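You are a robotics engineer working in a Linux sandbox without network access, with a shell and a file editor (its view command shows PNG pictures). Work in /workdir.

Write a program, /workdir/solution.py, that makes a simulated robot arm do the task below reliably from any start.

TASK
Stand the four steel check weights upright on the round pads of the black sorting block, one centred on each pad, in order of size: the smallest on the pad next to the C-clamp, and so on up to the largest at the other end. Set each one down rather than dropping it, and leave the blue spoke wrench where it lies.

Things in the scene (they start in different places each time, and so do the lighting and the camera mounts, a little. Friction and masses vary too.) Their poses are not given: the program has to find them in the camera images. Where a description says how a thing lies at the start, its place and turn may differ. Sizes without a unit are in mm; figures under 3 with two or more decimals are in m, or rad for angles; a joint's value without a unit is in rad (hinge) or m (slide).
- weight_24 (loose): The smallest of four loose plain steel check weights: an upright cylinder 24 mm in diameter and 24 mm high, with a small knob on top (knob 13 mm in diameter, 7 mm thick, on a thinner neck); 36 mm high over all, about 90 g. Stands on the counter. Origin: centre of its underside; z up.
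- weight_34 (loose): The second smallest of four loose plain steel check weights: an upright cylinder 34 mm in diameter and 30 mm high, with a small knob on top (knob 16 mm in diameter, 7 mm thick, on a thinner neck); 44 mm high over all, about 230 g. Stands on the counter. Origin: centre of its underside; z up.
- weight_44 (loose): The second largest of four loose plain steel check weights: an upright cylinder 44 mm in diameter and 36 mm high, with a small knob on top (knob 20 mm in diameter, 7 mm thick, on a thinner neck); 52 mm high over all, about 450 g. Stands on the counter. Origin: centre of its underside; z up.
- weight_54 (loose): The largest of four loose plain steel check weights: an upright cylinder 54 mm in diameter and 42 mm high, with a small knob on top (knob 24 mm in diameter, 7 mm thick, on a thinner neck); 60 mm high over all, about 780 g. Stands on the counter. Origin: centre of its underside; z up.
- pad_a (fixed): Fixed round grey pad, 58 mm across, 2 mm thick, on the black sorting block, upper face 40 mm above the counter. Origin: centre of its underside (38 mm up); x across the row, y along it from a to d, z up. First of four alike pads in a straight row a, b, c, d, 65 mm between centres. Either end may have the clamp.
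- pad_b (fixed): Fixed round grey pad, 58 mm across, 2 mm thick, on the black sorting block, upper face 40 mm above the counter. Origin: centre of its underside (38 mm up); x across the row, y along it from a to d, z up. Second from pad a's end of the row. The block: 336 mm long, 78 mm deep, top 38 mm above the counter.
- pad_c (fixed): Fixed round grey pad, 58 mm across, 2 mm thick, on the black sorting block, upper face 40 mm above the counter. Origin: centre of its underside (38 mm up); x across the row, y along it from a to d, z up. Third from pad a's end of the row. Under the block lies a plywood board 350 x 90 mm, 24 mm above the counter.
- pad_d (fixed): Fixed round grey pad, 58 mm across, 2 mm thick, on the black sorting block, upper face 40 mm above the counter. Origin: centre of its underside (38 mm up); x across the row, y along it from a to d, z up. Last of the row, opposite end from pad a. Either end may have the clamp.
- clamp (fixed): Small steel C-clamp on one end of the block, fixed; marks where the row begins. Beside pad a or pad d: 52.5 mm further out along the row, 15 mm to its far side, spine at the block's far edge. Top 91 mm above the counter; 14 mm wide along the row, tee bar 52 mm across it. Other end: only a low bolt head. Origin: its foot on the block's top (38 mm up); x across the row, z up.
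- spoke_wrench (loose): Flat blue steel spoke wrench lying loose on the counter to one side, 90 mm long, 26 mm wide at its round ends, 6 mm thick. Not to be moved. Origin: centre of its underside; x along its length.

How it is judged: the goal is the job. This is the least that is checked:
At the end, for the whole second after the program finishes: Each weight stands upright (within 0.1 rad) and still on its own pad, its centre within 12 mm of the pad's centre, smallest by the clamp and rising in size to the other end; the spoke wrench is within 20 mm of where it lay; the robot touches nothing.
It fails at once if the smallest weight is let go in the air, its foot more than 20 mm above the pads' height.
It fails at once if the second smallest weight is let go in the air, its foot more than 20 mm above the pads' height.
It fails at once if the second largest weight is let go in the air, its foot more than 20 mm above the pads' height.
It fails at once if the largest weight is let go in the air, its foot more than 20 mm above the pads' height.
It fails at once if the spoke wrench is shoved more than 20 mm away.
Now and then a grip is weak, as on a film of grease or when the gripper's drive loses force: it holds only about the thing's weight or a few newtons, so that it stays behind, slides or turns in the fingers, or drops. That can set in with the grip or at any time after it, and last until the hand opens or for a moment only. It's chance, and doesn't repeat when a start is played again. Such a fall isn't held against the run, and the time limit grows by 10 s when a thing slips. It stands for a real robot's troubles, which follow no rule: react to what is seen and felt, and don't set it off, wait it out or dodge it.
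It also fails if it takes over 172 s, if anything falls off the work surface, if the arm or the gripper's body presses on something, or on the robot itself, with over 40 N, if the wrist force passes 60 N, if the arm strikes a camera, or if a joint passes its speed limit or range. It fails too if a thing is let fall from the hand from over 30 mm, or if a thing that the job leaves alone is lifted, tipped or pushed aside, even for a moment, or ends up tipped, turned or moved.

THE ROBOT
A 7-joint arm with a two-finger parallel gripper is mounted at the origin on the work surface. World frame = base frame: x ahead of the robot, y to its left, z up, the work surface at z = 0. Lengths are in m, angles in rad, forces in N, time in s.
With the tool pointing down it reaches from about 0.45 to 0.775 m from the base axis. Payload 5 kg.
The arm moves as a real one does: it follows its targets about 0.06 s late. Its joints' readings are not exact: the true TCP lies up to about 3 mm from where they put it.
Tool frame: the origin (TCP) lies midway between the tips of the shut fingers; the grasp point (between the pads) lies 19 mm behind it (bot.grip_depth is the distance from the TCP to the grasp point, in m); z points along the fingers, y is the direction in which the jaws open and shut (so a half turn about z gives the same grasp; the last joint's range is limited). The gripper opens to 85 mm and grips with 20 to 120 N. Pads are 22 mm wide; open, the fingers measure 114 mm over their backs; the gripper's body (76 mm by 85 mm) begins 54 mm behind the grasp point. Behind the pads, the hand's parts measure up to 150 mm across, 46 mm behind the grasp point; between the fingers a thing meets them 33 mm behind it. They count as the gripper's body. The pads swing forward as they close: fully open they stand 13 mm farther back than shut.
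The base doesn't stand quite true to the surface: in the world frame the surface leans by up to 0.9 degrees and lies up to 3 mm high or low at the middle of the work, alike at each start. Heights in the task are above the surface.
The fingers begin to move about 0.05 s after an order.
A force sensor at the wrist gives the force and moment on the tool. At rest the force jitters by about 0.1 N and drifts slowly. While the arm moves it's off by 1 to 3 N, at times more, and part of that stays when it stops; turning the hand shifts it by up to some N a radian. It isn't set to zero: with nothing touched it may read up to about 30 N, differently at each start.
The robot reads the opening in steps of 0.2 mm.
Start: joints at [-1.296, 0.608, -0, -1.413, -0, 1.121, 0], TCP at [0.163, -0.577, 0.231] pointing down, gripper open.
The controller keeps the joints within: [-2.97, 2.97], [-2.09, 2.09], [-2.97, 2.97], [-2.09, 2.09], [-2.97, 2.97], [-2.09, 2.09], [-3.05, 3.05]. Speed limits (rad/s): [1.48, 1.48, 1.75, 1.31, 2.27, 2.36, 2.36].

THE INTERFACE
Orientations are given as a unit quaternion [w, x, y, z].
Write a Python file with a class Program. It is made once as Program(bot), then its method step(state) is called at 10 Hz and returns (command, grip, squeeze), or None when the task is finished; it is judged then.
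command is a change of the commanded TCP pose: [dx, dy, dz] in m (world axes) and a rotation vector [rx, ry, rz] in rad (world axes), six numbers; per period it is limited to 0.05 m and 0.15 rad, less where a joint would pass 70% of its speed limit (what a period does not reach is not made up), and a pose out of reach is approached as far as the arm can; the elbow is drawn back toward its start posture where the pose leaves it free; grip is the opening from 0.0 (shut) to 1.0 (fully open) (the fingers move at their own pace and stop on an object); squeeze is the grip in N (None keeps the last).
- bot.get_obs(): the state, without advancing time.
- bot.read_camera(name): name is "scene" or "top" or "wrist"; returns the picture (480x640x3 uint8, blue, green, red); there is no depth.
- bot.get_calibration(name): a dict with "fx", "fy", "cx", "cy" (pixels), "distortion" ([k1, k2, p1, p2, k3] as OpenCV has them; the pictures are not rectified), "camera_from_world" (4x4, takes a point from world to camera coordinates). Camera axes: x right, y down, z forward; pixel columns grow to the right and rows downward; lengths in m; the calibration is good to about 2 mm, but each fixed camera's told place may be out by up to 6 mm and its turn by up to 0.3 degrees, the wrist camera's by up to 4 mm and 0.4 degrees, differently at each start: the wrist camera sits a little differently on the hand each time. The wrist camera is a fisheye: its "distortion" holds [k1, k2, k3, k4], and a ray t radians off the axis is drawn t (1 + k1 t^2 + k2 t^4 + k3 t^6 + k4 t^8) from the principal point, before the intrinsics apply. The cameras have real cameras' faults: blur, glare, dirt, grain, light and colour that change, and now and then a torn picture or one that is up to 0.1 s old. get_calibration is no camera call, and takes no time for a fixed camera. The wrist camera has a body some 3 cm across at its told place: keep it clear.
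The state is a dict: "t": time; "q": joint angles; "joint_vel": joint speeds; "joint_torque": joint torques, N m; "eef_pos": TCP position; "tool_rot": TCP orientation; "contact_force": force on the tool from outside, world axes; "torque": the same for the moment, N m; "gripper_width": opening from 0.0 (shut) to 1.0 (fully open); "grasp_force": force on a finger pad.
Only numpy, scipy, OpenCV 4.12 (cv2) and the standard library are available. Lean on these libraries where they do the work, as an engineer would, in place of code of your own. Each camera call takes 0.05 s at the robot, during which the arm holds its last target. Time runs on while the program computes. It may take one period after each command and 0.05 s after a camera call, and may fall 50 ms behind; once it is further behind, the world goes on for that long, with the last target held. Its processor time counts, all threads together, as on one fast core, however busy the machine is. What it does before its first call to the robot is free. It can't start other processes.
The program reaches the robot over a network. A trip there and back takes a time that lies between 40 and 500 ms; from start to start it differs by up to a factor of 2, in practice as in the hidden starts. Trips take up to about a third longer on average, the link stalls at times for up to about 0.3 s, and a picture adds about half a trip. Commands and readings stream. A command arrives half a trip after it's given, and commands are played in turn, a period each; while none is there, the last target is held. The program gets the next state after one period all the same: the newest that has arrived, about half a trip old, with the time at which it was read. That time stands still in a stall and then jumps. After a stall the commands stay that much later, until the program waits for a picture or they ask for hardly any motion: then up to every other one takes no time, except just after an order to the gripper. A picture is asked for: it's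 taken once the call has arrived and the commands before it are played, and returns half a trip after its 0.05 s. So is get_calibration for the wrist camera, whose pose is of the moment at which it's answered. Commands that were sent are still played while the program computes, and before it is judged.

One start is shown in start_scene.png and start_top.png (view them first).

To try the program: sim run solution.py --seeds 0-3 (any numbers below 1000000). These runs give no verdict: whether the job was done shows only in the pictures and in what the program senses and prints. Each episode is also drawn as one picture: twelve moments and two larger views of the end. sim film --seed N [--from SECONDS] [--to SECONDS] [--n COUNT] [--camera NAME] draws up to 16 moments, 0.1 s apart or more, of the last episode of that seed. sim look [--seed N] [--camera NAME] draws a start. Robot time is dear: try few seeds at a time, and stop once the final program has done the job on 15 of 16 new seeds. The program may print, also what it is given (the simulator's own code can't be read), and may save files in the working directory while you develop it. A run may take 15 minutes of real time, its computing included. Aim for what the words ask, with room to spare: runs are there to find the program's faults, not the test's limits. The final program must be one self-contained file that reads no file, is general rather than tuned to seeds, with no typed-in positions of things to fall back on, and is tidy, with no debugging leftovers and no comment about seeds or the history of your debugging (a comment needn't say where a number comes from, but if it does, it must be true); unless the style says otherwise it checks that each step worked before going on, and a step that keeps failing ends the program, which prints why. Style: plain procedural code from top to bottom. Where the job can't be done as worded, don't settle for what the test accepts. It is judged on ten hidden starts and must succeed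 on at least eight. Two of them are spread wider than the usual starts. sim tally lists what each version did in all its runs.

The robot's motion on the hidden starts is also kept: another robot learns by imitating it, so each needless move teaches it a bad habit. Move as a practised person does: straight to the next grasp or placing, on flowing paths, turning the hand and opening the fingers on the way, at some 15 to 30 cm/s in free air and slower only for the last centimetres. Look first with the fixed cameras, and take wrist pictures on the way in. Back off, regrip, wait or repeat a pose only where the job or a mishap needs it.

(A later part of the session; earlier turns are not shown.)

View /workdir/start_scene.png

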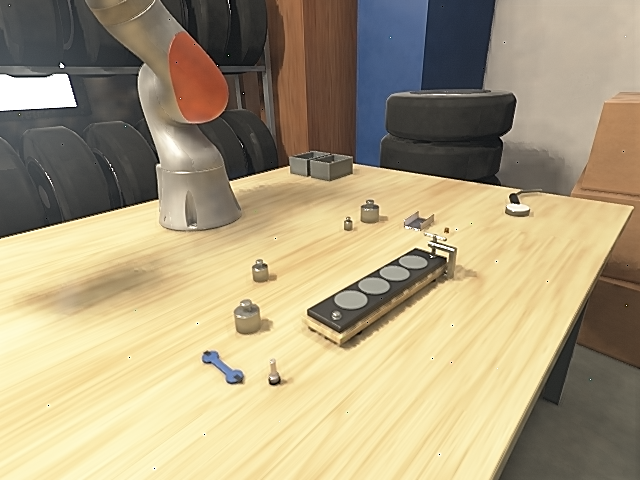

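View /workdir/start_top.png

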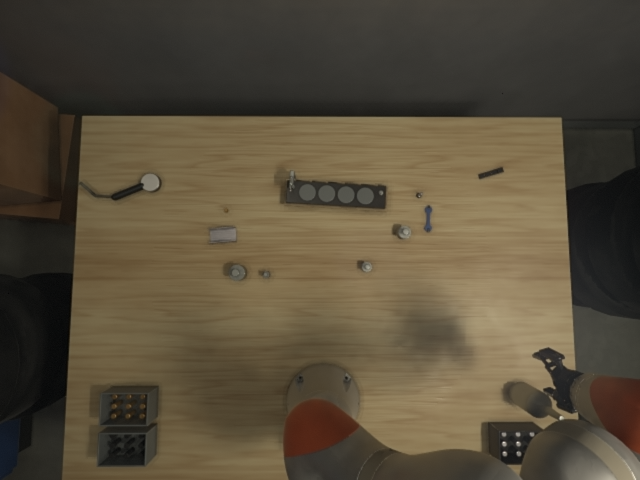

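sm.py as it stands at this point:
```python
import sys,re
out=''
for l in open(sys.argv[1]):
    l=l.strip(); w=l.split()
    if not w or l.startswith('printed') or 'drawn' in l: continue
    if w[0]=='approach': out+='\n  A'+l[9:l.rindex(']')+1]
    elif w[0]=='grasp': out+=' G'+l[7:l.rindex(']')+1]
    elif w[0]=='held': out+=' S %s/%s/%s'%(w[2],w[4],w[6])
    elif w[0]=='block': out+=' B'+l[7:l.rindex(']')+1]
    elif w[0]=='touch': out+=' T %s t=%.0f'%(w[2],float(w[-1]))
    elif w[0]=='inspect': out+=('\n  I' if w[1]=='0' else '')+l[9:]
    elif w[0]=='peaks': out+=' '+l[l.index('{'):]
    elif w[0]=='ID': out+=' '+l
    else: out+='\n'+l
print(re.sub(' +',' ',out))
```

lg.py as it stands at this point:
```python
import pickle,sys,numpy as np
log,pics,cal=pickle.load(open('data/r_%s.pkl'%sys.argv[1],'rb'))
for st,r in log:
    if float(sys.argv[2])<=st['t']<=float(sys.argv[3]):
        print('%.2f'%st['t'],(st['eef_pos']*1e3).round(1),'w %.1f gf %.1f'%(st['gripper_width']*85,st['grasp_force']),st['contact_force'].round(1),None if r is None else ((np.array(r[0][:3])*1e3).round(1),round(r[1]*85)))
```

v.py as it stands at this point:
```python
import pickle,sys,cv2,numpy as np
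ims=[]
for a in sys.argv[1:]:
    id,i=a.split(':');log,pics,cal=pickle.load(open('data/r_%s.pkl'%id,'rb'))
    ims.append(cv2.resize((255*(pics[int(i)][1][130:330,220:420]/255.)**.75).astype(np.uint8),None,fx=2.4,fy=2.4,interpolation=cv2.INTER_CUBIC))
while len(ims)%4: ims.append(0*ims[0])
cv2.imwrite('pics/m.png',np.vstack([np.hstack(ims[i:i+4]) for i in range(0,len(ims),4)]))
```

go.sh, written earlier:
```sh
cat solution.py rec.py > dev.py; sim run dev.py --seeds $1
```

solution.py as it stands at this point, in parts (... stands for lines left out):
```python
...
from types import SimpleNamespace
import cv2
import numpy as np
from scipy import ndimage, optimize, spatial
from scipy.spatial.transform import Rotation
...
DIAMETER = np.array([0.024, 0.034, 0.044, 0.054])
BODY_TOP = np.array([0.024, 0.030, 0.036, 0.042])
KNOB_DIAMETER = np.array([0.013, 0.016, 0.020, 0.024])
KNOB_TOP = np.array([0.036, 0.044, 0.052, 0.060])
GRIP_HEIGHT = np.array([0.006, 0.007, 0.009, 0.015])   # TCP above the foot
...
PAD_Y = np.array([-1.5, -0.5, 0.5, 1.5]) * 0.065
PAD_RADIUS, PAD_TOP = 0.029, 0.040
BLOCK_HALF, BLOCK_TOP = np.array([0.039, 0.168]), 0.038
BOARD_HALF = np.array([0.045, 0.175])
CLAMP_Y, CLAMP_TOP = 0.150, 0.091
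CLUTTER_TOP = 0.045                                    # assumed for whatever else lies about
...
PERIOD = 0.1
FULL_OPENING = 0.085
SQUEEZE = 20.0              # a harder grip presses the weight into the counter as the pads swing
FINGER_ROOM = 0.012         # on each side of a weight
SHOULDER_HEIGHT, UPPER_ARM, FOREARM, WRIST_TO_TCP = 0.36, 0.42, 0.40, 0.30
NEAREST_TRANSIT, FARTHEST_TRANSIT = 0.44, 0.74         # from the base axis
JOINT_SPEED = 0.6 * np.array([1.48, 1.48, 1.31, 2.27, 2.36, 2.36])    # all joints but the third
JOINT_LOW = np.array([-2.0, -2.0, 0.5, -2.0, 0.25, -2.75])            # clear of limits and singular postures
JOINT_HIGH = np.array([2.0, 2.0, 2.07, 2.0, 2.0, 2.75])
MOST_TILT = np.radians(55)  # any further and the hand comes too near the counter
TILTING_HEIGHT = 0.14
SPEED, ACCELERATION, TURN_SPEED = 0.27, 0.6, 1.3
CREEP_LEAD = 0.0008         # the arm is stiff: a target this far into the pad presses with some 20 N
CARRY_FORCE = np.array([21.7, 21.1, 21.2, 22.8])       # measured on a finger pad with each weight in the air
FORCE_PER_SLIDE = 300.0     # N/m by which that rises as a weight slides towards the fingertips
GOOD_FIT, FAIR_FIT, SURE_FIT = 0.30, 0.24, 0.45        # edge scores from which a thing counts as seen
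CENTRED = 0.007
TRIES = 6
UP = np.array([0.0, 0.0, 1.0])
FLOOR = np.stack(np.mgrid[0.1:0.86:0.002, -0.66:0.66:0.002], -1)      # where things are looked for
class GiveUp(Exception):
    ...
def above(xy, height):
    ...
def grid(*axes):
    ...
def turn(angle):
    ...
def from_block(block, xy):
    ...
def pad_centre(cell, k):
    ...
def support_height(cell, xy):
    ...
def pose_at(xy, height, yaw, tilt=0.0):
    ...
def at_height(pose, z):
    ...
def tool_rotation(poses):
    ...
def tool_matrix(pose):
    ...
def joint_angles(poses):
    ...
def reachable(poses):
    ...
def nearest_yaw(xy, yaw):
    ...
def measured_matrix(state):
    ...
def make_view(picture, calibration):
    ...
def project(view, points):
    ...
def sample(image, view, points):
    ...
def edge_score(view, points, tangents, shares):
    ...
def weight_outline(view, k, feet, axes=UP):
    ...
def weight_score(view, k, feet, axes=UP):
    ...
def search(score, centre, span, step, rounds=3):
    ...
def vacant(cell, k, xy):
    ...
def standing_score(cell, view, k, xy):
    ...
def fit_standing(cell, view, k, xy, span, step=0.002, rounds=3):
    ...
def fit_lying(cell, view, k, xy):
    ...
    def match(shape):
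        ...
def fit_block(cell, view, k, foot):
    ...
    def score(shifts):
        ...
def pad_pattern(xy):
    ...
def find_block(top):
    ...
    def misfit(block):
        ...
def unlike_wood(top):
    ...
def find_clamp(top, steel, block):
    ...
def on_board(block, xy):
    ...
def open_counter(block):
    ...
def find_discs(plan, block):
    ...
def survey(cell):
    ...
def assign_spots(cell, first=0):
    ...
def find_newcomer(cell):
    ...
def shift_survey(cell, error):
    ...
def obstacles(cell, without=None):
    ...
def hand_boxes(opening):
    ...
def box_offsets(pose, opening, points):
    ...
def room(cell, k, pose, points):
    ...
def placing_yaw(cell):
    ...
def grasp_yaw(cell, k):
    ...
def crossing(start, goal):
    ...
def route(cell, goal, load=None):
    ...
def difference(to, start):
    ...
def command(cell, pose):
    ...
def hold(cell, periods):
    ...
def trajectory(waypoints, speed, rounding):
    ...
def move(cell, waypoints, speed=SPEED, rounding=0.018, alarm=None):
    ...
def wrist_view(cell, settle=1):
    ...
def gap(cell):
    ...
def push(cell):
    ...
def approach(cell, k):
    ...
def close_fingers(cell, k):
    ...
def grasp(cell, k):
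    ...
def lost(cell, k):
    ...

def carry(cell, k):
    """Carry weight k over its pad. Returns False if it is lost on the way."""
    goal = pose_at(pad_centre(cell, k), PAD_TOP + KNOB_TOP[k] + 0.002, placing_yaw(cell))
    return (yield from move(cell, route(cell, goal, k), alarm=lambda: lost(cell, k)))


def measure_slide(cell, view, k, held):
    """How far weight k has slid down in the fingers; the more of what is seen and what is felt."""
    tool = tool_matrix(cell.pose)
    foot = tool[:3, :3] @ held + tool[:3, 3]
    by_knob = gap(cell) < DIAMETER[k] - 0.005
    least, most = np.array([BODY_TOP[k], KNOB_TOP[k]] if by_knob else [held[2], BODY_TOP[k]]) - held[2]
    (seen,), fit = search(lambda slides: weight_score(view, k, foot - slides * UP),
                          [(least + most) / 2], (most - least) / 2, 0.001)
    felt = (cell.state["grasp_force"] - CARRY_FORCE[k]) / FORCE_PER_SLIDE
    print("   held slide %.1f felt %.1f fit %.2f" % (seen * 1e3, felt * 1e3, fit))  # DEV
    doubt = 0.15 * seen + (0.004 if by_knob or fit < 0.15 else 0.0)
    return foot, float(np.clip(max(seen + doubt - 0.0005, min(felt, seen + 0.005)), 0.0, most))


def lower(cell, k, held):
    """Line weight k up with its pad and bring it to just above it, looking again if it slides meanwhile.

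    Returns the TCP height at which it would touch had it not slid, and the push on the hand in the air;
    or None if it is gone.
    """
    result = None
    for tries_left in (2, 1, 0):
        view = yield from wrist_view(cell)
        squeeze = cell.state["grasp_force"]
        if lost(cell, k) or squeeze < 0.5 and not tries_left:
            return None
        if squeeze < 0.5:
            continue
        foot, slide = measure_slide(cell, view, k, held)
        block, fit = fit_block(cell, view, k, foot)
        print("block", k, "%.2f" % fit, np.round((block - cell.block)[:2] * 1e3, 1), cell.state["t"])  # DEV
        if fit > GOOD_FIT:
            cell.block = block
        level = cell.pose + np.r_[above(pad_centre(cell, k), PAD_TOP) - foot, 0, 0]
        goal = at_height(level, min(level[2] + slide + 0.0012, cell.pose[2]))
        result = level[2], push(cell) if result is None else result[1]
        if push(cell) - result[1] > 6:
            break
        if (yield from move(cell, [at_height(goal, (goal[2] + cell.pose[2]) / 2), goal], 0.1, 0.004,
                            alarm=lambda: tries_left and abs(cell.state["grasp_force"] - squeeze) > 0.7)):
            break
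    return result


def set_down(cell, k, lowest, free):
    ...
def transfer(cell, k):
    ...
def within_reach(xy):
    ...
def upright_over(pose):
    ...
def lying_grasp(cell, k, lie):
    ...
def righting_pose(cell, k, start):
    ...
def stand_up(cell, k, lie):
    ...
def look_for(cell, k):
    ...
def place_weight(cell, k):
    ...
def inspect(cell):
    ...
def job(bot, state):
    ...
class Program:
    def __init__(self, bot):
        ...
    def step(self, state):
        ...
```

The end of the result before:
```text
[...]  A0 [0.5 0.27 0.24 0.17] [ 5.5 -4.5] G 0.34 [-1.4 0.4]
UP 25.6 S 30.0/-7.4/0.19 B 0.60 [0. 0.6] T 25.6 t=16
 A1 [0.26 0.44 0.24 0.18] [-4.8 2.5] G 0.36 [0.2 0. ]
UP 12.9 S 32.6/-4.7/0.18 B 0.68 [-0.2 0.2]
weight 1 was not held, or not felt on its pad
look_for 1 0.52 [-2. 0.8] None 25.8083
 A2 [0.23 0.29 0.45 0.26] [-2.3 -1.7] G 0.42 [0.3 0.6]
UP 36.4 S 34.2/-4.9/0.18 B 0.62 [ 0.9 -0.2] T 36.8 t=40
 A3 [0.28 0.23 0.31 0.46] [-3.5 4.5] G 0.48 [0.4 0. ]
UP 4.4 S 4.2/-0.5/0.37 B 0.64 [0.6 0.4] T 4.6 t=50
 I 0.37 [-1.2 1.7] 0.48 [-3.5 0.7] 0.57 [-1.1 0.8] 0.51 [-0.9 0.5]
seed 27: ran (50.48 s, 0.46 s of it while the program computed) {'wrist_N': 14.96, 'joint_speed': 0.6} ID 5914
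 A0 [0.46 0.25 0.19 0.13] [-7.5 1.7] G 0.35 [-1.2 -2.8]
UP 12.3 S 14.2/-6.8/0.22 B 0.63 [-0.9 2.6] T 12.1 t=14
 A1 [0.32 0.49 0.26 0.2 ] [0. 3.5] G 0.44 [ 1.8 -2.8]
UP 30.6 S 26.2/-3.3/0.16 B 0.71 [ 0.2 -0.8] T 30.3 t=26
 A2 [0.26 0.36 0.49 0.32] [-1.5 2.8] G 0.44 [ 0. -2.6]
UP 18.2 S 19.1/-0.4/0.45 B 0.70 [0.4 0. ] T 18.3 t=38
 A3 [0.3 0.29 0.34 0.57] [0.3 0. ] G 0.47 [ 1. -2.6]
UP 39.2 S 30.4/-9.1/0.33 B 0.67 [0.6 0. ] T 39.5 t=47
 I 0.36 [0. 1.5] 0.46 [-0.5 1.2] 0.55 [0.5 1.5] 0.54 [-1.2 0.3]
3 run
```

```bash
cd /workdir; python3 - <<'E'
s=open('solution.py').read()
def section(a,b,new):
    global s
    i=s.index(a);j=s.index(b,i); s=s[:i]+new+s[j:]
section('def measure_slide','def lower(','''def measure_slide(cell, view, k, foot):
    """How far weight k may have slid down from foot in the fingers, going by what is seen and what is felt."""
    if gap(cell) < DIAMETER[k] - 0.005:
        return KNOB_TOP[k] - GRIP_HEIGHT[k]             # it hangs by its knob
    most = BODY_TOP[k] - GRIP_HEIGHT[k]
    (seen,), fit = search(lambda slides: weight_score(view, k, foot - slides * UP), [most / 2], most / 2, 0.001)
    felt = (cell.state["grasp_force"] - CARRY_FORCE[k]) / FORCE_PER_SLIDE
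    print("   held slide %.1f felt %.1f fit %.2f" % (seen * 1e3, felt * 1e3, fit))  # DEV
    if fit < FAIR_FIT / 2:
        return most
    return np.clip(max(1.15 * seen - 0.0005, min(felt, seen + 0.005)), 0.0, most)


''')
s=s.replace('''        foot, slide = measure_slide(cell, view, k, held)
''','''        foot = cell.pose[:3] + tool_rotation(cell.pose).apply(held)
        slide = measure_slide(cell, view, k, foot)
''')
open('solution.py','w').write(s)
E
sh go.sh 100-107 > o.txt; python3 sm.py o.txt
```

```text

seed 100: ran (45.77 s, 0.24 s of it while the program computed) {'wrist_N': 18.97, 'joint_speed': 0.54} ID 7725
 A0 [0.52 0.26 0.18 0.14] [2.5 6.3] G 0.34 [-0.2 -0.2] S 0.6/-0.3/0.34 B 0.58 [-0.9 -0.6] T -0.5 t=12
 A1 [0.32 0.55 0.28 0.23] [-2. 1.5] G 0.39 [-0.2 0. ] S -0.3/0.3/0.43 B 0.70 [0.2 0.6] T 0.1 t=20
 A2 [0.29 0.36 0.52 0.32] [-2. -2.] G 0.44 [-1.2 0.4] S 1.9/-0.5/0.45 B 0.70 [0.4 0. ] T 0.3 t=30
 A3 [0.24 0.23 0.31 0.45] [-4.8 2.5] G 0.44 [-0.2 -0.2] S 5.5/7.0/0.56 B 0.71 [-0.2 0.6] T 2.4 t=42
 I 0.34 [-0.3 -0.3] 0.52 [0. 0.3] 0.60 [0.8 1.6] 0.53 [0.3 1.7]
seed 101: ran (50.03 s, 0.28 s of it while the program computed) {'wrist_N': 15.7, 'joint_speed': 0.53} ID 6226
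 A0 [0.41 0.23 0.21 0.16] [-3.1 0.5] G 0.50 [ 0.4 -1. ] S 0.8/-0.1/0.34 B 0.58 [ 3.9 -1.5] T -0.0 t=14
 A1 [0.29 0.45 0.25 0.23] [ 2.3 -3.2] G 0.48 [ 0.6 -0.6] S 0.1/0.1/0.42 B 0.70 [-0.4 -0.4] T -0.1 t=23
 A2 [0.29 0.29 0.48 0.25] [ 2.8 -1.7] G 0.46 [ 0.4 -0.6] S 5.5/22.9/0.46 B 0.70 [-0.2 0.4] T 4.3 t=36
 A3 [0.3 0.28 0.33 0.58] [ 2.9 -2. ] G 0.49 [ 0. -1.2] S 1.1/1.5/0.47 B 0.69 [ 0. -0.8] T 0.2 t=47
 I 0.46 [-0.8 1.7] 0.56 [-0.3 1.5] 0.54 [-1.7 1.2] 0.48 [-1.5 1.3]
seed 102: ran (46.79 s, 0.48 s of it while the program computed) {'wrist_N': 18.49, 'joint_speed': 0.58} ID 2139
 A0 [0.51 0.26 0.25 0.14] [-4.8 -5.2] G 0.29 [0.6 0.2]
weight 0 was not held, or not felt on its pad
look_for 0 0.50 [4.3 0.5] None 9.625
 A0 [0.52 0.28 0.24 0.15] [-1.2 0. ] G 0.30 [0.6 0.2] S 0.8/-0.1/0.40 B 0.63 [-1.3 0.9] T 0.2 t=17
 A1 [0.4 0.56 0.33 0.25] [ 0. -1.2] G 0.38 [0.3 0.4] S 1.7/1.0/0.39 B 0.62 [0.6 0.4] T -0.2 t=26
 A2 [0.25 0.3 0.51 0.31] [1.2 1.1] G 0.37 [ 1.6 -1.8] S 9.3/5.8/0.35 B 0.61 [0.2 0. ] T 6.4 t=36
 A3 [0.35 0.28 0.35 0.55] [ 0. -1.2] G 0.35 [ 2.1 -1.8] S -0.7/0.4/0.32 B 0.62 [0.6 0. ] T 0.1 t=44
 I 0.33 [-0.3 3.5] 0.45 [0.3 1.1] 0.50 [2.8 1.2] 0.48 [2.5 0.9]
seed 103: ran (34.81 s, 0.94 s of it while the program computed) {'wrist_N': 3.42, 'joint_speed': 0.59} ID 1881
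 A0 [0.32 0.17 0.16 0.11] [ 0.9 -12.3]
weight 0 was not held, or not felt on its pad
look_for 0 0.47 [-4.8 3.5] None 8.3667
 A0 [0.33 0.2 0.16 0.15] [ 0.3 -3.7]
weight 0 was not held, or not felt on its pad
look_for 0 0.48 [-4. 4.8] None 13.2333
 A0 [0.32 0.19 0.22 0.14] [ 0.5 -3.2]
weight 0 was not held, or not felt on its pad
look_for 0 0.48 [-4. 4.3] None 18.15
 A0 [0.31 0.18 0.17 0.11] [ 2.5 -4.3]
weight 0 was not held, or not felt on its pad
look_for 0 0.48 [-3.5 4.3] None 23.1667
 A0 [0.31 0.18 0.16 0.13] [ 2.8 -3.7]
weight 0 was not held, or not felt on its pad
look_for 0 0.49 [-3.5 3.2] None 28.175
 A0 [0.32 0.2 0.16 0.14] [ 0.9 -3.4]
weight 0 was not held, or not felt on its pad
look_for 0 0.49 [-3.7 4.5] None 33.2917
stopped: weight 0 could not be placed in 6 tries
seed 104: ran (44.86 s, 0.34 s of it while the program computed) {'wrist_N': 21.21, 'joint_speed': 0.57} ID 7752
 A0 [0.57 0.29 0.23 0.16] [2.8 3.5] G 0.33 [-0.2 -0.2] S -0.8/-0.6/0.38 B 0.66 [ 2.6 -1.9] T -0.2 t=13
 A1 [0.42 0.56 0.32 0.24] [ 4.5 -2. ] G 0.50 [-0.2 0.4] S -0.1/-1.3/0.46 B 0.75 [ 0.2 -0.2] T -0.0 t=22
 A2 [0.33 0.35 0.59 0.36] [ 2. -2.3] G 0.52 [-0.4 0.4] S 0.9/-0.5/0.50 B 0.75 [0. 0.] T -0.1 t=31
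 A3 [0.28 0.31 0.36 0.59] [ 2.8 -2.8] G 0.54 [-0.9 0.2] S 1.7/-0.1/0.57 B 0.72 [ 0.4 -0.2] T -0.3 t=41
 I 0.32 [ 0.5 -0.3] 0.48 [ 0. -0.8] 0.56 [ 1.1 -1.2] 0.59 [ 0. -1.2]
seed 105: ran (43.98 s, 0.29 s of it while the program computed) {'wrist_N': 23.3, 'joint_speed': 0.5} ID 8126
 A0 [0.53 0.3 0.2 0.25] [-0.8 -9.7] G 0.33 [-0.4 -3.8] S -1.1/-0.1/0.30 B 0.66 [-3.2 2.1] T -0.2 t=12
 A1 [0.35 0.6 0.36 0.23] [-4.8 3.5] G 0.41 [-1. -4.6] S 1.5/0.1/0.42 B 0.73 [-0.2 0.2] T 0.3 t=21
 A2 [0.35 0.36 0.58 0.34] [-3.3 1.5] G 0.51 [-0.6 -4.2] S 2.4/0.1/0.47 B 0.71 [0.4 0.4] T -0.1 t=31
 A3 [0.25 0.21 0.29 0.49] [-4.8 3.7] G 0.54 [ 0. -4.] S 0.7/-1.1/0.56 B 0.73 [0.2 0. ] T 0.0 t=41
 I 0.31 [-1.5 0. ] 0.50 [-2.3 1.1] 0.59 [-1.1 0.9] 0.61 [-0.3 1.2]
seed 106: ran (44.33 s, 0.4 s of it while the program computed) {'wrist_N': 21.84, 'joint_speed': 0.57} ID 8968
 A0 [0.49 0.29 0.26 0.15] [0.8 3.2] G 0.41 [-0.6 -0.8] S 1.5/0.1/0.37 B 0.62 [-0.4 0.5] T -0.5 t=12
 A1 [0.35 0.56 0.34 0.22] [-2. 2.] G 0.52 [-0.6 -0.8] S 0.5/-0.1/0.46 B 0.74 [0.2 0.4] T 0.2 t=21
 A2 [0.33 0.33 0.57 0.33] [0.5 0.9] G 0.45 [-0.2 -0.6] S 0.5/0.2/0.43 B 0.70 [0.4 0.2] T -0.0 t=30
 A3 [0.26 0.32 0.3 0.6 ] [-3.5 -4.5] G 0.55 [ 0.8 -1.2] S 0.1/-0.7/0.53 B 0.68 [0.4 0.6] T 0.7 t=41
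 I 0.36 [-0.8 1.7] 0.48 [-0.3 1.7] 0.58 [0. 0.] 0.54 [-0.9 -0.8]
seed 107: ran (48.91 s, 0.33 s of it while the program computed) {'wrist_N': 19.24, 'joint_speed': 0.6} ID 9629
 A0 [0.55 0.3 0.23 0.17] [-2.8 8.5] G 0.44 [-1.4 -1.8]
weight 0 was not held, or not felt on its pad
look_for 0 0.62 [2.3 2.5] None 9.7333
 A0 [0.54 0.31 0.21 0.16] [-0.3 -0.9] G 0.43 [-0.2 -1.6] S 0.4/-1.0/0.29 B 0.65 [ 1.1 -0.8] T -0.2 t=17
 A1 [0.33 0.57 0.27 0.19] [-1.5 -0.3] G 0.39 [-0.4 -1.8] S -0.3/-1.1/0.32 B 0.75 [0.6 0.2] T 0.3 t=26
 A2 [0.28 0.38 0.53 0.29] [ 0. -2.3] G 0.47 [-1.2 -2. ] S -0.6/-0.3/0.41 B 0.75 [ 0. -0.4] T -0.2 t=34
 A3 [0.25 0.26 0.32 0.55] [-0.3 -1.7] G 0.50 [-2. -1.8] S 3.1/0.9/0.50 B 0.73 [0.9 0.2] T 0.3 t=46
 I 0.40 [-0.5 0.9] 0.54 [0. 0.8] 0.61 [ 0. -1.6] 0.54 [ 0. -2.]
8 run
```

```bash
cd /workdir; python3 lg.py 1881 5 7.6; python3 v.py 1881:2 1881:3 1881:4 1881:5 1881:0 1881:1; python3 lg.py 2139 6.4 8.2; python3 lg.py 9629 6.4 8.4
```

View /workdir/pics/m.png

```text
5.05 [ 706.  -332.    61.3] w 48.0 gf 0.0 [ 2.2 -0.6 10.9] (array([ 0.2, -3. , -4.2]), 48)
5.17 [ 706.  -332.    61.3] w 48.0 gf 0.0 [ 2.3 -0.2 10.7] (array([ 0.4, -5. , -8.6]), 48)
5.22 [ 706.  -332.    61.3] w 48.0 gf 0.0 [ 2.3 -0.4 11.1] (array([  0.2,  -3.1, -12. ]), 48)
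5.33 [ 706.1 -332.    61.2] w 48.0 gf 0.0 [ 2.  -0.1 11.5] (array([  0. ,  -0.4, -12.6]), 48)
5.47 [ 706.3 -334.4   58.2] w 48.0 gf 0.0 [ 2.3 -0.1 11.4] (array([  0.,  -0., -10.]), 48)
5.58 [ 706.7 -338.5   51.7] w 48.0 gf 0.0 [ 2.8 -0.2 11.5] (array([ 0. ,  0. , -5.2]), 48)
5.61 [ 706.8 -340.1   48.6] w 48.0 gf 0.0 [ 1.9 -0.6 12.2] (array([ 0. ,  0. , -1.3]), 48)
5.61 [ 706.8 -340.1   48.6] w 48.0 gf 0.0 [ 1.9 -0.6 12.2] (array([0., 0., 0.]), 0)
5.87 [ 706.8 -344.3   18.1] w 48.0 gf 0.0 [ 2.3  0.7 11.6] (array([0., 0., 0.]), 0)
5.97 [ 706.5 -344.2   12.3] w 48.0 gf 0.0 [ 2.2 -0.1 10.4] (array([0., 0., 0.]), 0)
6.03 [ 706.9 -344.3   11.8] w 48.0 gf 0.0 [ 2.5 -0.6 13.1] (array([-0. ,  0. ,  1.4]), 48)
6.74 [ 706.9 -344.4    6.4] w 12.0 gf 19.6 [ 1.8 -0.8 12.3] (array([-0. ,  0. ,  5.7]), 48)
6.87 [ 706.9 -344.4    6.4] w 12.0 gf 19.6 [ 1.8 -0.7 12.5] (array([-0.1,  0.3, 11.4]), 48)
6.94 [ 706.9 -344.4    6.4] w 12.0 gf 19.6 [ 1.7 -0.7 12.3] (array([-0.5,  2.3, 16.2]), 48)
7.07 [ 706.9 -344.3    7.4] w 21.6 gf 0.0 [ 2.  -0.3 11.6] (array([-1.8,  8.5, 15.3]), 48)
7.17 [ 706.7 -344.2   10.6] w 36.4 gf 0.0 [ 2.1 -0.4 11. ] (array([-3.3, 15.3, 10.1]), 48)
7.26 [ 706.7 -344.    18.4] w 47.7 gf 0.0 [ 2.5 -0.7 10.3] (array([-3.9, 18.1,  7.1]), 48)
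7.33 [ 707.1 -344.    24.9] w 48.0 gf 0.0 [ 4.2 -1.4 11.4] (array([-3.4, 15.7,  5.6]), 48)
7.42 [ 706.2 -342.    37.3] w 48.0 gf 0.0 [ 2.7 -1.3 11. ] (array([-2.3, 10.6,  3.7]), 48)
7.55 [ 704.3 -332.4   56.5] w 48.0 gf 0.0 [ 2.  -3.  13.8] (array([-1.1,  5.3,  1.9]), 48)
7.60 [ 702.9 -325.3   62. ] w 48.0 gf 0.0 [ 2.8 -1.8 11.5] (array([-0.3,  1.3,  0.5]), 48)
6.40 [531.2 234.8  17.6] w 48.0 gf 0.0 [ 9.1 -6.3 -2. ] (array([0., 0., 0.]), 0)
6.48 [531.  234.7  10.8] w 48.0 gf 0.0 [ 9.1 -7.4 -2.1] (array([0., 0., 0.]), 0)
6.48 [531.  234.7  10.8] w 48.0 gf 0.0 [ 9.1 -7.4 -2.1] (array([0., 0., 0.]), 0)
6.48 [531.  234.7  10.8] w 48.0 gf 0.0 [ 9.1 -7.4 -2.1] (array([ 0. , -0. ,  1.4]), 0)
7.34 [531.2 234.8   6.2] w 23.6 gf 5.3 [ 9.6 -7.1 -1.3] (array([ 0. , -0.2,  5.7]), 0)
7.45 [531.2 234.8   6.2] w 23.6 gf 3.6 [ 9.5 -7.1 -1. ] (array([ 0.3, -1.2, 11.4]), 0)
7.54 [531.2 234.8   6.4] w 23.6 gf 3.4 [ 9.4 -7.  -2.3] (array([ 1.4, -5.6, 14.3]), 0)
7.62 [531.1 234.7   7.8] w 23.6 gf 3.2 [ 9.4 -7.1 -3.6] (array([  3.4, -14. ,  11.9]), 0)
7.76 [531.1 234.2  16.6] w 23.6 gf 1.8 [ 8.9 -6.8 -3.8] (array([  5.2, -21.4,   8.8]), 0)
7.85 [531.7 232.3  27.7] w 18.5 gf 0.0 [ 9.7 -5.1 -2.4] (array([  5.9, -24.3,   8.1]), 0)
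7.95 [533.6 225.1  41.5] w 5.2 gf 0.0 [ 9.2 -3.8 -0.6] (array([  3. , -12.1,   4. ]), 0)
8.06 [537.9 207.9  53.6] w 0.0 gf 0.0 [ 8.9 -5.1 -2.1] (array([-0.1,  1.5,  0.1]), 48)
8.13 [541.9 191.4  60.2] w 0.0 gf 0.0 [ 9.4 -6.5 -0.8] (array([-0.6,  5.9,  0.5]), 48)
6.50 [449.1 156.5   9.6] w 48.0 gf 0.0 [-0.6  2.6  2.2] (array([0., 0., 0.]), 0)
6.54 [449.1 156.5   7.7] w 48.0 gf 0.0 [-0.9  3.   1. ] (array([ 0. , -0. ,  1.5]), 0)
7.18 [449.2 156.5   5.7] w 23.8 gf 2.3 [-0.1  3.1  3.1] (array([ 0.2, -0.1,  5.9]), 0)
7.25 [449.2 156.5   5.7] w 23.8 gf 2.3 [-0.2  3.4  3.3] (array([ 1. , -0.8, 11.6]), 0)
7.37 [449.2 156.5   5.7] w 23.8 gf 2.3 [-0.1  3.1  3.2] (array([ 4.6, -3.7, 14.4]), 0)
7.43 [449.2 156.5   6.1] w 23.8 gf 2.3 [-0.   2.7  2.5] (array([11.4, -9.3, 11.6]), 0)
7.58 [449.3 156.3  11.3] w 23.8 gf 1.8 [-0.5  2.6  1.6] (array([ 17.4, -14.2,   8.3]), 0)
7.68 [449.9 155.8  21.2] w 23.4 gf 2.3 [-0.5  3.4  1.8] (array([ 19.7, -16.1,   7.6]), 0)
7.74 [451.6 154.5  28.8] w 17.3 gf 0.0 [-1.1  4.   2.1] (array([ 19.8, -16.2,   7.5]), 0)
7.87 [461.  147.1  45.3] w 1.2 gf 0.0 [0.2 2.6 3.9] (array([ 9.9, -8.1,  3.7]), 0)
7.97 [475.7 135.2  55.2] w 0.0 gf 0.0 [0.2 3.6 3.3] (array([-0.9,  1.1,  0.1]), 48)
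8.07 [494.4 119.9  63.1] w 0.0 gf 0.0 [-0.8  3.   3.5] (array([-3.5,  4.5,  0.2]), 48)
8.18 [517.5 101.   71.8] w 0.0 gf 0.0 [1.2 1.  2.4] (array([-7.1,  9. ,  0.5]), 48)
8.23 [525.4  94.3  74.8] w 0.0 gf 0.0 [ 2.2 -0.9  3.5] (array([-10.6,  13.5,   0.7]), 48)
8.38 [533.   88.1  77.9] w 4.6 gf 0.0 [-0.1  1.8  2.8] (array([-14. ,  17.8,   0.9]), 48)
```

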